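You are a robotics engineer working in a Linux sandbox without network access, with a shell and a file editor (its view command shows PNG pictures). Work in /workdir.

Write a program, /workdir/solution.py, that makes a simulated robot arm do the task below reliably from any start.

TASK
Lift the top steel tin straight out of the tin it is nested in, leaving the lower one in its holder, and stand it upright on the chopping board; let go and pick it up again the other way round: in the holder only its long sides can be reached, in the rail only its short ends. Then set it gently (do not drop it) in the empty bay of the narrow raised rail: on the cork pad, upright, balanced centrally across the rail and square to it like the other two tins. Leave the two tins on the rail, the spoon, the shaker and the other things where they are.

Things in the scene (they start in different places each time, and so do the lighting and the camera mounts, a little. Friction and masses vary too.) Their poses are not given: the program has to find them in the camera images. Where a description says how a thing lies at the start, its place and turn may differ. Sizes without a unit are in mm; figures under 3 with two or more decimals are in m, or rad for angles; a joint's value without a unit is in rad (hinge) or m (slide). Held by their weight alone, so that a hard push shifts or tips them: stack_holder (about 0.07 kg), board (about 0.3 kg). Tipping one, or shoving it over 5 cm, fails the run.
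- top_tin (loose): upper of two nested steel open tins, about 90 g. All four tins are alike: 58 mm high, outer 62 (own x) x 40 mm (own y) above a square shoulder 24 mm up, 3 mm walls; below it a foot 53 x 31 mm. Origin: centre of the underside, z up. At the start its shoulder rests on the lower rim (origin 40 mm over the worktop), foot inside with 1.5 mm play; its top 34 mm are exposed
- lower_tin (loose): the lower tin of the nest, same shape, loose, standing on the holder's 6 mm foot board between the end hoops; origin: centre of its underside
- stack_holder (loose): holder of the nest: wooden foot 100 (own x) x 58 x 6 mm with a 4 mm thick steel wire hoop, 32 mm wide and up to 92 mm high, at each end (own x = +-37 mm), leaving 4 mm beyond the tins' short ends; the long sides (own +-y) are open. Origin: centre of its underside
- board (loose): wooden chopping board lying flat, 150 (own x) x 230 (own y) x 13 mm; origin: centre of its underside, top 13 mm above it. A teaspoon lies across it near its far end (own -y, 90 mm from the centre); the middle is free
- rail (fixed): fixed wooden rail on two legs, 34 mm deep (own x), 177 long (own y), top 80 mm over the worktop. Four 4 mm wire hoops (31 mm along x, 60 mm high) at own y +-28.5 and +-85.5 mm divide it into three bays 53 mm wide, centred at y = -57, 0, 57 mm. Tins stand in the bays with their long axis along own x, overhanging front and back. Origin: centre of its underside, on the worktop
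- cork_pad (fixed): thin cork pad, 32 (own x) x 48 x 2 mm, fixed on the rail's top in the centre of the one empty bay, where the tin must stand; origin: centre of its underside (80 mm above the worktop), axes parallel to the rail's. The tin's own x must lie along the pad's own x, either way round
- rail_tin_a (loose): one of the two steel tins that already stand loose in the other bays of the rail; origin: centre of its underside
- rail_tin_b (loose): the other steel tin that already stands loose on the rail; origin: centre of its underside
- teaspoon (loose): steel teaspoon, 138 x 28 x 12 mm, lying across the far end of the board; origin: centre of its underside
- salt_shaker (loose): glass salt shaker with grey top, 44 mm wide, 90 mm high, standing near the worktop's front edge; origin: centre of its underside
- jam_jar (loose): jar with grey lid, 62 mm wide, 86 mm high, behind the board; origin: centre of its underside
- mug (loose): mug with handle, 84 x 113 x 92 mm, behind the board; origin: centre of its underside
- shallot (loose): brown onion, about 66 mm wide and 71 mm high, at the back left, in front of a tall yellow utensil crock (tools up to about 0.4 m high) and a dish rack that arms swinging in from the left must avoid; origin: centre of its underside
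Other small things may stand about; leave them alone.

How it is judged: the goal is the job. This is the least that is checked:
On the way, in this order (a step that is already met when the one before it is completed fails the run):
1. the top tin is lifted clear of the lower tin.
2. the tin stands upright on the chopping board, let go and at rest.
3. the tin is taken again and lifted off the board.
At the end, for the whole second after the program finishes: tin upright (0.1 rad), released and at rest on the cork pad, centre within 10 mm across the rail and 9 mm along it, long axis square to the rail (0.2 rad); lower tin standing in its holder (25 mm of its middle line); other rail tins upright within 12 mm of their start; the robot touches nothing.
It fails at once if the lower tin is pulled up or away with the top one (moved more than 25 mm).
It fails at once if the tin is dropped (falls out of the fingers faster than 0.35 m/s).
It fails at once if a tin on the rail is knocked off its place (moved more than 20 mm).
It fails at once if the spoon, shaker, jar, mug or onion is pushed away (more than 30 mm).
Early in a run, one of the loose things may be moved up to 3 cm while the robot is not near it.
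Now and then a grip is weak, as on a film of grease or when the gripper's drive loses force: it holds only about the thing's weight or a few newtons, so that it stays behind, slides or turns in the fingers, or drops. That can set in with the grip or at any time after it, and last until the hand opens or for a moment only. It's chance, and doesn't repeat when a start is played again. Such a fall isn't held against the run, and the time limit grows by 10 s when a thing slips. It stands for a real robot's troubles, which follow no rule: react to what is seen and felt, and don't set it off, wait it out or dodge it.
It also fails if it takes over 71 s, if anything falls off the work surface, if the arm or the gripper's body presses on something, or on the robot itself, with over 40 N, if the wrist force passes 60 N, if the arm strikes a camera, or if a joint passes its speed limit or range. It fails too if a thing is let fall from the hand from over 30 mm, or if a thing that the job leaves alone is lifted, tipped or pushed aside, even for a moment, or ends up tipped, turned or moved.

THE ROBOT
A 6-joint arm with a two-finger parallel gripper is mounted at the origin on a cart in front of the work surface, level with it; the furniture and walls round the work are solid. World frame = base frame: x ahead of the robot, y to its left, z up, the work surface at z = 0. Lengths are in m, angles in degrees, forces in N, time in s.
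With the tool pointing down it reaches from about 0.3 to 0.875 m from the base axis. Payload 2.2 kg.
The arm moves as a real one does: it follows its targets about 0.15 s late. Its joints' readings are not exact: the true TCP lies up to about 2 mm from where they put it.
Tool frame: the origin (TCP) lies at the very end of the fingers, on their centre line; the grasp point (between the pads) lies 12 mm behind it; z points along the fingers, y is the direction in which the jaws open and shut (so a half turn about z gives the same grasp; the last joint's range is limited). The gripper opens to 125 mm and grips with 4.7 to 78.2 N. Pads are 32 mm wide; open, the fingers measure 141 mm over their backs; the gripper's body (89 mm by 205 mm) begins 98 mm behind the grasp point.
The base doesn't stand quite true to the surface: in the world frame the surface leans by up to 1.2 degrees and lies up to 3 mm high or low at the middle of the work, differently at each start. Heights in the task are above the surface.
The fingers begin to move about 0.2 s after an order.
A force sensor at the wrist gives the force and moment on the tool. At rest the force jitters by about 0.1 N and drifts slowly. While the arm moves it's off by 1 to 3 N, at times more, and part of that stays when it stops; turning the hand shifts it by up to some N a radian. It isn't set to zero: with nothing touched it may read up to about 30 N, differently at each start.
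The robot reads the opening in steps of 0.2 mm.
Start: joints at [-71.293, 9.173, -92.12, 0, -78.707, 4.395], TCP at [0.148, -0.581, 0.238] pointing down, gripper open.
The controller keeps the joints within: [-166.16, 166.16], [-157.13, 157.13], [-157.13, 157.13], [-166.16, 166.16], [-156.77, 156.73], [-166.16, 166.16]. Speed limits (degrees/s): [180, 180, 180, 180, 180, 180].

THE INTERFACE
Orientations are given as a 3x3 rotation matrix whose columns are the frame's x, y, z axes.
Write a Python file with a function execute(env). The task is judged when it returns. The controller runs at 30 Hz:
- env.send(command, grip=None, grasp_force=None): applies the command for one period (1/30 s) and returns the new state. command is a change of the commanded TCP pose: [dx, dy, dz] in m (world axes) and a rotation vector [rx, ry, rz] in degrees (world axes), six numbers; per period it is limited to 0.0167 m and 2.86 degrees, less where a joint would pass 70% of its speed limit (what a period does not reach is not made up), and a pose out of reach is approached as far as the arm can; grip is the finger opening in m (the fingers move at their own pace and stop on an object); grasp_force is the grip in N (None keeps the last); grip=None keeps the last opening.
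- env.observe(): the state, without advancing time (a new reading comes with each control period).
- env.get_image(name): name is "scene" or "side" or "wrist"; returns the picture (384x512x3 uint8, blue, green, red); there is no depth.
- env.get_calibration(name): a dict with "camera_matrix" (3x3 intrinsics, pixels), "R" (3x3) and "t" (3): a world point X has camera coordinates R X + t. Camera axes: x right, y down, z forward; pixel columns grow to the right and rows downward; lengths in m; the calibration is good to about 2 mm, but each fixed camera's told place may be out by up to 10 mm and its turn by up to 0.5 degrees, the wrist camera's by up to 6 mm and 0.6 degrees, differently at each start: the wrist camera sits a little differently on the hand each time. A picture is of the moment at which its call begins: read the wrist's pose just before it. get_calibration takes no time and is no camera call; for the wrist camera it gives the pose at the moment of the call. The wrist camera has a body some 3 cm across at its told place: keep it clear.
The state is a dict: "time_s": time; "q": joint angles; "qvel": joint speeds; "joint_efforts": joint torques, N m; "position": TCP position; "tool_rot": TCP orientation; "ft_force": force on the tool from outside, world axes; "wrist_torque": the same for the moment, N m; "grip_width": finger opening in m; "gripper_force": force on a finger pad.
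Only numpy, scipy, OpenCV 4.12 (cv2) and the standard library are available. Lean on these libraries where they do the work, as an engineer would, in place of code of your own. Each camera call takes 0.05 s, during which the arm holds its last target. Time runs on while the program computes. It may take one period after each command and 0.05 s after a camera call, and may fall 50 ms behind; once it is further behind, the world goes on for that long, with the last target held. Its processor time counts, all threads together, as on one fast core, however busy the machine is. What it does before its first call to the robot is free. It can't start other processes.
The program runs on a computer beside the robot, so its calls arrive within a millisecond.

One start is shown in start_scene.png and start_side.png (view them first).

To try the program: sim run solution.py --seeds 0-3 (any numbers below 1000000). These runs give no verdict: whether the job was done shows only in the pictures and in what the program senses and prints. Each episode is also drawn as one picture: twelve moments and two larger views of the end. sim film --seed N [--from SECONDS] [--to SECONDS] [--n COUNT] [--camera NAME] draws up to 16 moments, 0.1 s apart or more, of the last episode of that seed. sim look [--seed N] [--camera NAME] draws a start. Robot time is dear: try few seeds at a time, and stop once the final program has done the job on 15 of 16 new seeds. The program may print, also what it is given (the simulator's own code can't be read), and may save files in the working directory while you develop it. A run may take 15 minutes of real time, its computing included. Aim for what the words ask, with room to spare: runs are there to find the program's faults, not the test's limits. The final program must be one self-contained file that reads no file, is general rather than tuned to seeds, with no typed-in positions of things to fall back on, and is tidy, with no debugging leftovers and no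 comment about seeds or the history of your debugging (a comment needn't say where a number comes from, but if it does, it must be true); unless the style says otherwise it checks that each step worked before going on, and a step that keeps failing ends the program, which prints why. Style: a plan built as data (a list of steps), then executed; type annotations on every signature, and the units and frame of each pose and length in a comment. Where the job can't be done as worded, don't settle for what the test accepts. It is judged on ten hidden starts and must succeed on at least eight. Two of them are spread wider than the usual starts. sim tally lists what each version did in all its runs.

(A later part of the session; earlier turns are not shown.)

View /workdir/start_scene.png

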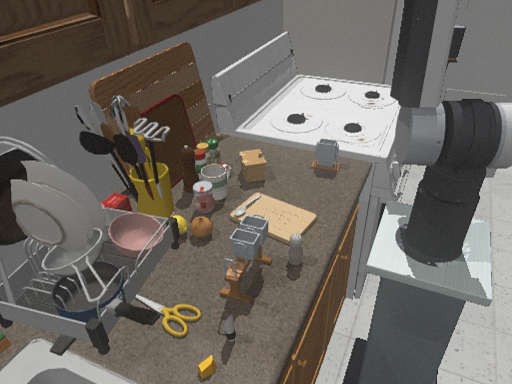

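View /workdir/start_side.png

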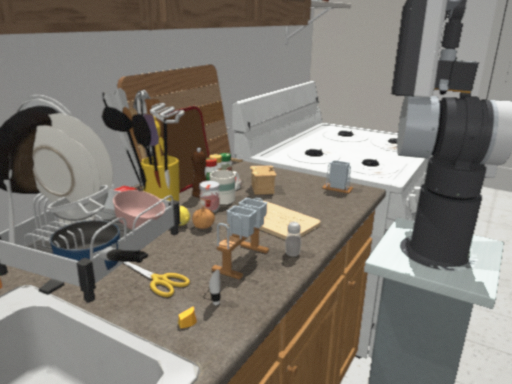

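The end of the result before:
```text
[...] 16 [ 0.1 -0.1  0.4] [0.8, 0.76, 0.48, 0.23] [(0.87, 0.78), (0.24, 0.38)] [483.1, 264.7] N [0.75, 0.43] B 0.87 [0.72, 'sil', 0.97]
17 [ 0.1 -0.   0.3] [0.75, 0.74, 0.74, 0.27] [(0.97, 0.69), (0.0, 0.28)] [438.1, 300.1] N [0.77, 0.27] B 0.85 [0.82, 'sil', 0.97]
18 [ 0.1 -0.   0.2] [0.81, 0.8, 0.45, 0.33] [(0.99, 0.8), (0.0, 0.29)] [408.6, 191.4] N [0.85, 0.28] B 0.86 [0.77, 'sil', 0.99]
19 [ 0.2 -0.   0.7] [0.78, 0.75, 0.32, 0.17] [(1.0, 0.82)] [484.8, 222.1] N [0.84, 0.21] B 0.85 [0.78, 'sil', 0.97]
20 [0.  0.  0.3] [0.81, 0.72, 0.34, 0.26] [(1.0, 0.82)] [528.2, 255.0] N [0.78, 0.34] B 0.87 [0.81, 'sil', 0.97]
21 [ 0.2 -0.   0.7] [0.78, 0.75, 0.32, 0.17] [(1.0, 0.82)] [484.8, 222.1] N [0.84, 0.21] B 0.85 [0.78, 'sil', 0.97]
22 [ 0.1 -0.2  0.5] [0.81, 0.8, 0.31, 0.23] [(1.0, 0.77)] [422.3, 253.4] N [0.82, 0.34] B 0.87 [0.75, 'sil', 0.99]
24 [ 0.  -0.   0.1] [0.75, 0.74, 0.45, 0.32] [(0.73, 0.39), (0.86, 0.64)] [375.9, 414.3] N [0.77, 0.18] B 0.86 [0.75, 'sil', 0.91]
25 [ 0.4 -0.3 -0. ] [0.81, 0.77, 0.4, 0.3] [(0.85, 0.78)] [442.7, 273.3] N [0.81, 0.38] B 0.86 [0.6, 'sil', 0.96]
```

```bash
cd /workdir; sim run solution.py --seeds 103-104 | grep -v drawn; sim run solution.py --seeds 200-207 | grep -v printed
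```

```text
seed 103: ran (39.48 s, 1.07 s of it while the program computed)
  peaks (forces smoothed over 0.04 s; joint_speed as a share of its limit): {'wrist_N': 12.23, 'joint_speed': 0.36}
  printed:
    The tin stands in the bay, off by 0.1 mm across the rail, 1.1 mm along it and 0.2 degrees.
seed 104: ran (37.73 s, 0.79 s of it while the program computed)
  peaks (forces smoothed over 0.04 s; joint_speed as a share of its limit): {'wrist_N': 5.21, 'joint_speed': 0.35}
  printed:
    The tin stands in the bay, off by -0.4 mm across the rail, -0.5 mm along it and -0.2 degrees.
2 run
seed 200: ran (36.73 s, 1.03 s of it while the program computed)
  peaks (forces smoothed over 0.04 s; joint_speed as a share of its limit): {'wrist_N': 3.67, 'joint_speed': 0.36}
    The tin stands in the bay, off by -0.2 mm across the rail, -0.0 mm along it and 0.3 degrees.
seed 201: ran (37.48 s, 1.02 s of it while the program computed)
  peaks (forces smoothed over 0.04 s; joint_speed as a share of its limit): {'wrist_N': 6.77, 'joint_speed': 0.32}
    The tin stands in the bay, off by -0.0 mm across the rail, 0.4 mm along it and 0.4 degrees.
seed 202: ran (35.82 s, 1.05 s of it while the program computed)
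  peaks (forces smoothed over 0.04 s; joint_speed as a share of its limit): {'wrist_N': 2.49, 'joint_speed': 0.35}
    The tin stands in the bay, off by -0.0 mm across the rail, -0.6 mm along it and -0.3 degrees.
seed 203: ran (36.26 s, 0.92 s of it while the program computed)
  peaks (forces smoothed over 0.04 s; joint_speed as a share of its limit): {'wrist_N': 5.32, 'joint_speed': 0.31}
    The tin stands in the bay, off by 0.0 mm across the rail, 0.2 mm along it and 0.8 degrees.
seed 204: ran (46.32 s, 0.88 s of it while the program computed)
  peaks (forces smoothed over 0.04 s; joint_speed as a share of its limit): {'wrist_N': 2.94, 'joint_speed': 0.35}
    Could not take the tin by its long sides: the grip is weak: the tin does not come along firmly.
    The tin stands in the bay, off by -0.4 mm across the rail, -0.3 mm along it and -0.3 degrees.
seed 205: ran (38.09 s, 0.82 s of it while the program computed)
  peaks (forces smoothed over 0.04 s; joint_speed as a share of its limit): {'wrist_N': 4.99, 'joint_speed': 0.38}
    The tin stands in the bay, off by -0.2 mm across the rail, -0.2 mm along it and 0.5 degrees.
seed 206: ran (38.86 s, 1.09 s of it while the program computed)
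  peaks (forces smoothed over 0.04 s; joint_speed as a share of its limit): {'wrist_N': 5.49, 'joint_speed': 0.35}
    The tin stands in the bay, off by -0.4 mm across the rail, -0.5 mm along it and 0.3 degrees.
seed 207: ran (36.48 s, 0.98 s of it while the program computed)
  peaks (forces smoothed over 0.04 s; joint_speed as a share of its limit): {'wrist_N': 6.46, 'joint_speed': 0.38}
    The tin stands in the bay, off by 0.1 mm across the rail, -0.6 mm along it and -0.2 degrees.
seed 200 drawn, picture: /workdir/pics/film_50_200.png
seed 201 drawn, picture: /workdir/pics/film_50_201.png
seed 202 drawn, picture: /workdir/pics/film_50_202.png
seed 203 drawn, picture: /workdir/pics/film_50_203.png
seed 204 drawn, picture: /workdir/pics/film_50_204.png
seed 205 drawn, picture: /workdir/pics/film_50_205.png
seed 206 drawn, picture: /workdir/pics/film_50_206.png
seed 207 drawn, picture: /workdir/pics/film_50_207.png
8 run
```

```bash
cd /workdir; sim run solution.py --seeds 208-215 | grep -v -e printed -e drawn; python3 - <<'E'
import cv2,glob,numpy as np
for n,rng in (('a',range(200,208)),('b',range(208,216))):
    t=[]
    for s in rng:
        im=cv2.imread(glob.glob(f'pics/film_*_{s}.png')[0])
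        z=lambda x:cv2.resize(x[65:195,100:230],(300,300),interpolation=cv2.INTER_CUBIC)
        o=np.hstack([z(im[:225,:300]),z(im[450:675,900:]),cv2.resize(im[775:1025,770:1050],(336,300))])
        t.append(cv2.putText(o,str(s),(5,20),0,.7,(0,255,255),2))
    cv2.imwrite(f'd/e{n}.png',np.vstack([np.hstack(t[i:i+2]) for i in range(0,8,2)]))
E
sim tally | tail -30
```

View /workdir/d/ea.png

View /workdir/d/eb.png

```text
seed 208: ran (39.13 s, 0.89 s of it while the program computed)
  peaks (forces smoothed over 0.04 s; joint_speed as a share of its limit): {'wrist_N': 5.9, 'joint_speed': 0.32}
    The tin stands in the bay, off by -0.2 mm across the rail, 0.8 mm along it and 0.3 degrees.
seed 209: ran (39.69 s, 0.92 s of it while the program computed)
  peaks (forces smoothed over 0.04 s; joint_speed as a share of its limit): {'wrist_N': 5.82, 'joint_speed': 0.35}
    The tin stands in the bay, off by -0.1 mm across the rail, 0.8 mm along it and -0.0 degrees.
seed 210: ran (35.36 s, 0.79 s of it while the program computed)
  peaks (forces smoothed over 0.04 s; joint_speed as a share of its limit): {'wrist_N': 5.62, 'joint_speed': 0.37}
    The tin stands in the bay, off by 0.1 mm across the rail, -0.3 mm along it and 0.1 degrees.
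seed 211: ran (37.19 s, 1.02 s of it while the program computed)
  peaks (forces smoothed over 0.04 s; joint_speed as a share of its limit): {'wrist_N': 6.37, 'joint_speed': 0.35}
    The tin stands in the bay, off by -0.3 mm across the rail, -0.3 mm along it and -0.1 degrees.
seed 212: ran (37.76 s, 0.99 s of it while the program computed)
  peaks (forces smoothed over 0.04 s; joint_speed as a share of its limit): {'wrist_N': 8.28, 'joint_speed': 0.29}
    The tin stands in the bay, off by -0.5 mm across the rail, -0.5 mm along it and -0.2 degrees.
seed 213: ran (38.28 s, 0.85 s of it while the program computed)
  peaks (forces smoothed over 0.04 s; joint_speed as a share of its limit): {'wrist_N': 6.96, 'joint_speed': 0.34}
    The tin stands in the bay, off by 0.0 mm across the rail, -1.4 mm along it and -0.4 degrees.
seed 214: stopped at 30.42 s: the arm or the gripper's body pressed on something with over 40 N (arm wrist1 on wall_cabinet_c10) (30.42 s, 0.92 s of it while the program computed)
  peaks (forces smoothed over 0.04 s; joint_speed as a share of its limit): {'wrist_N': 6.95, 'joint_speed': 0.39}
seed 215: ran (37.56 s, 0.82 s of it while the program computed)
  peaks (forces smoothed over 0.04 s; joint_speed as a share of its limit): {'wrist_N': 3.1, 'joint_speed': 0.38}
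    The tin stands in the bay, off by -0.3 mm across the rail, 0.2 mm along it and 0.1 degrees.
8 run
versions 1-5: 19 runs
version 6, drop_1_1.8.py: 1 runs, on seeds 30; peak wrist force 6 N, highest fall 77 mm, largest shift of a thing to be left alone 0 mm
version 7, drop_1_1.15.py: 3 runs, on seeds 30-32; peak wrist force 8 N, highest fall 98 mm, largest shift of a thing to be left alone 0 mm
version 8, drop_2_3.7.py: 1 runs, on seeds 35; peak wrist force 30 N, highest fall 61 mm, largest shift of a thing to be left alone 0 mm
version 9, drop_1_0.35.py: 1 runs, on seeds 33; peak wrist force 6 N, highest fall 49 mm, largest shift of a thing to be left alone 7 mm
version 10, drop_2_1.8.py: 1 runs, on seeds 34; peak wrist force 6 N, highest fall 18 mm, largest shift of a thing to be left alone 8 mm
version 11, drop_1_0.8.py: 1 runs, on seeds 37; peak wrist force 5 N, highest fall 39 mm, largest shift of a thing to be left alone 1 mm
version 12, drop_2_1.8.py: 1 runs, on seeds 34; peak wrist force 6 N, highest fall 18 mm, largest shift of a thing to be left alone 8 mm
version 13, drop_2_1.4.py: 1 runs, on seeds 36; peak wrist force 6 N, highest fall 112 mm, largest shift of a thing to be left alone 0 mm
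version 14, drop_2_1.8.py: 1 runs, on seeds 34; peak wrist force 6 N, highest fall 14 mm, largest shift of a thing to be left alone 8 mm
version 15, solution.py: 8 runs, on seeds 100-107; peak wrist force 7 N, highest fall 0 mm, largest shift of a thing to be left alone 1 mm
version 16, trial.py: 2 runs, on seeds 103-104; peak wrist force 6 N, highest fall 0 mm, largest shift of a thing to be left alone 1 mm
version 17, solution.py as it stands: 18 runs, on seeds 103-104,200-215; peak wrist force 12 N, highest fall 0 mm, largest shift of a thing to be left alone 1 mm
```

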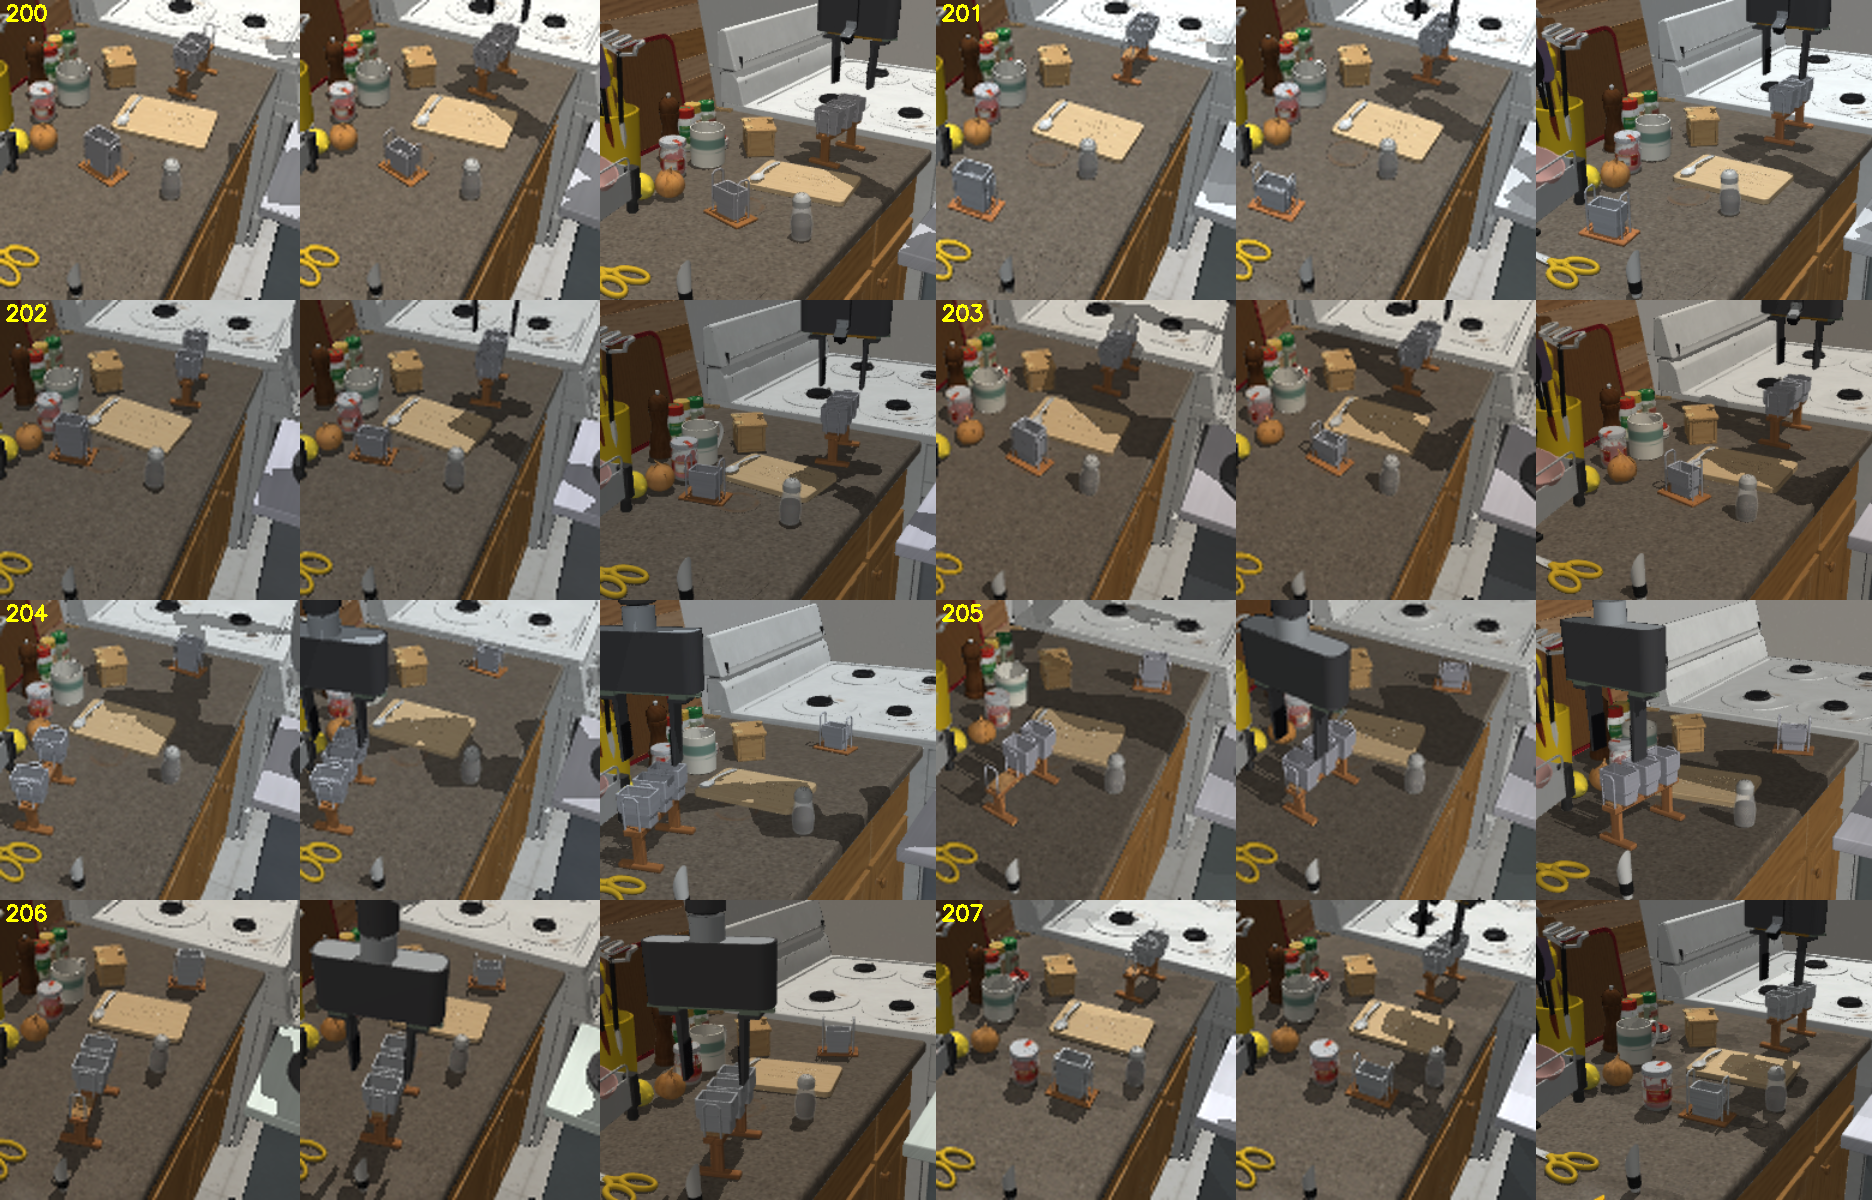

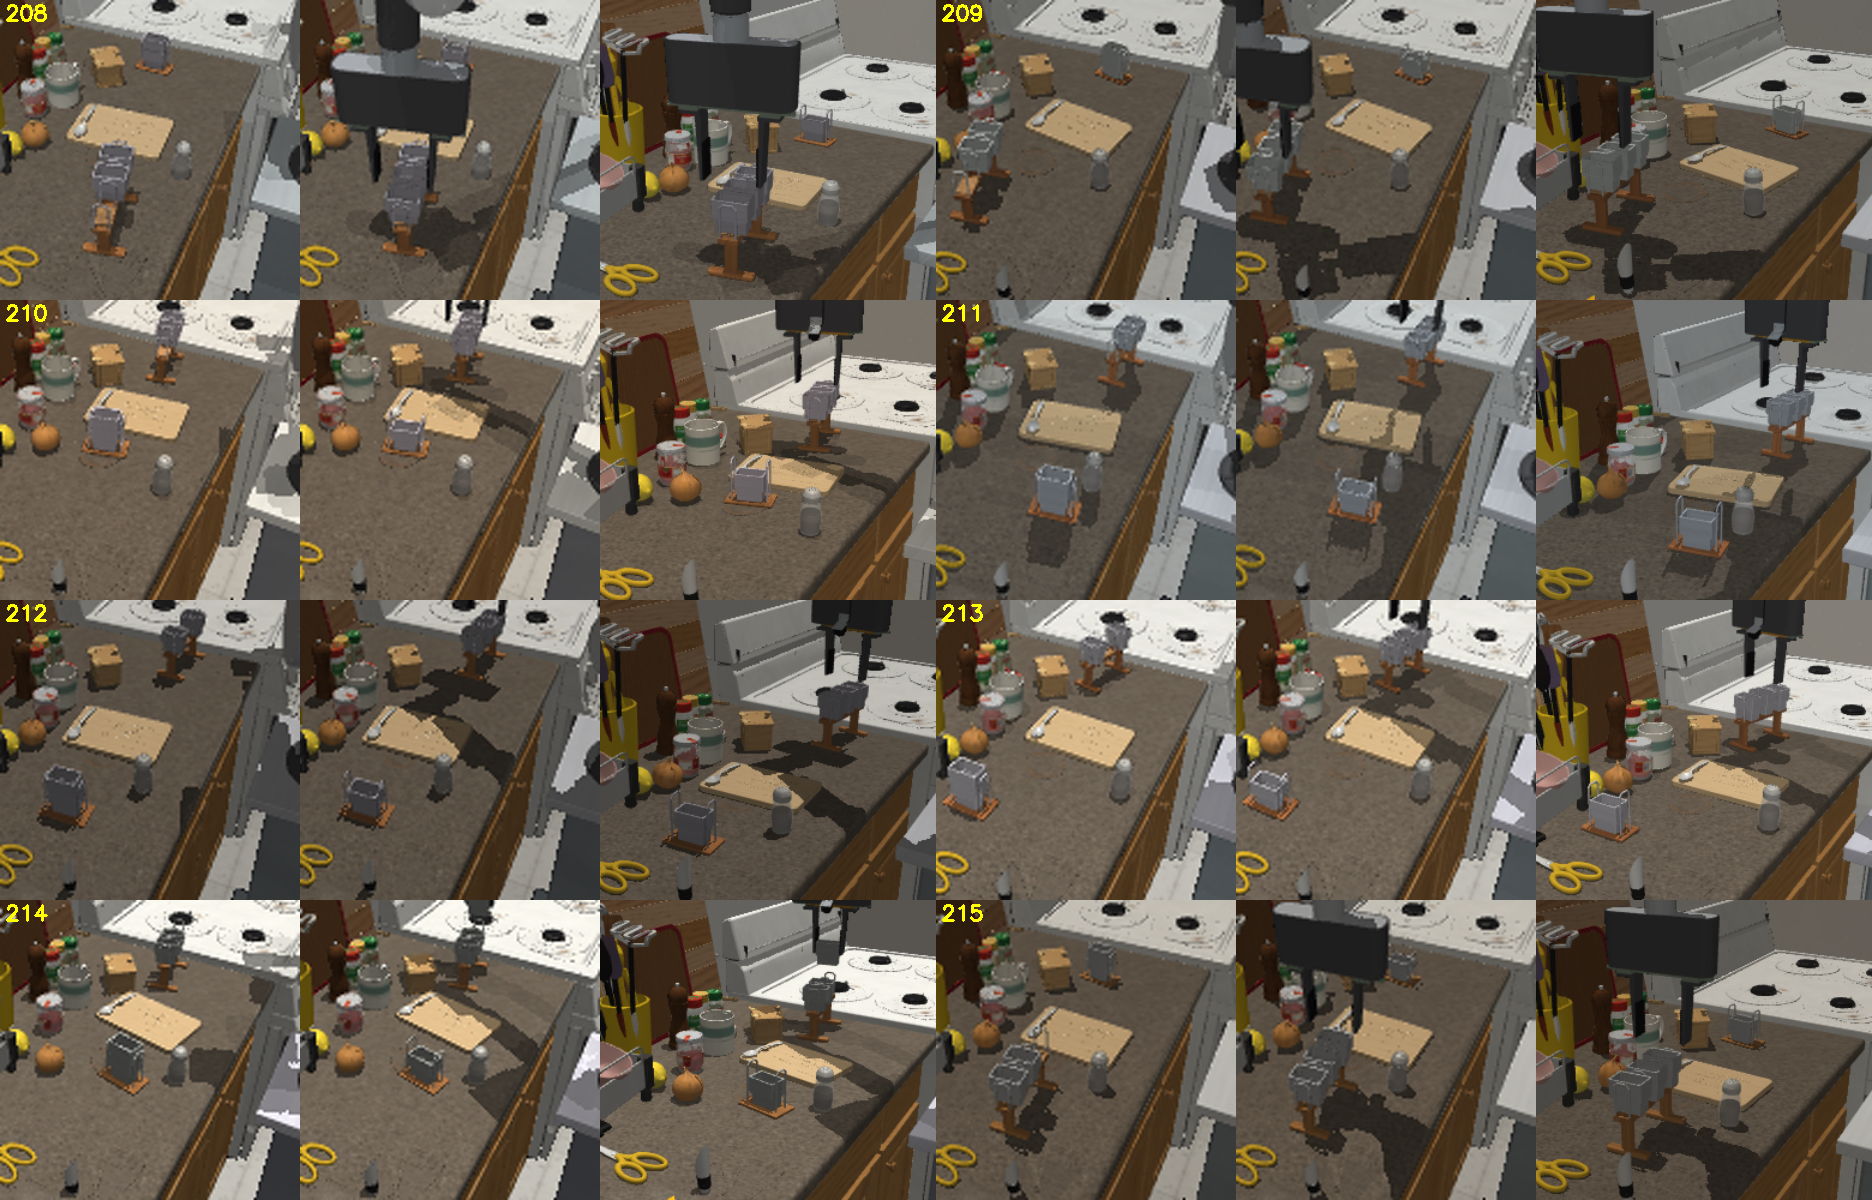

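```bash
cd /workdir; cp pics/film_*_214.png d/m.png; cat solution.py dev.py > trial.py; cat >> trial.py <<'E'
PLAN[:]=PLAN[:1]
_s=SURVEY.action
def _x(job):
    _s(job); e=_G['env']; sh=[]
    for n in('scene','side'): sh.append((e.get_calibration(n),e.get_image(n)))
    # look at the cabinets with the wrist camera from the front edge, hand leaning outwards
    for y,z in((-.25,.30),(-.25,.40),(.1,.40),(.1,.30)):
        job.arm.move(shift(.44,y,z)@turn(y=-20),.25); 
    _pk.dump(sh,open('d/cab.pkl','wb'))
def _x(job):
    _s(job); e=_G['env']
    _pk.dump([(e.get_calibration(n),e.get_image(n)) for n in('scene','side')],open('d/cab.pkl','wb'))
PLAN[0]=Step('s',_x)
E
sim run trial.py --seeds 214 | grep -E "bay|board|cal"
```

View /workdir/d/m.png

```text
      4.7   cal [78.3, -9.8, 202.0, -89.8, 165.7] [0.0, 0.0, -8.7, -0.0, 1.0]
      5.0   bay [526.4, -306.6, 140.0, 9.6, 0.0] 0.66
      5.4   board [472.0, -16.0, 13.0, -12.0, 0.0] 0.87
    The tin stands in the bay, off by -12.1 mm across the rail, 514.2 mm along it and -20.8 degrees.
```

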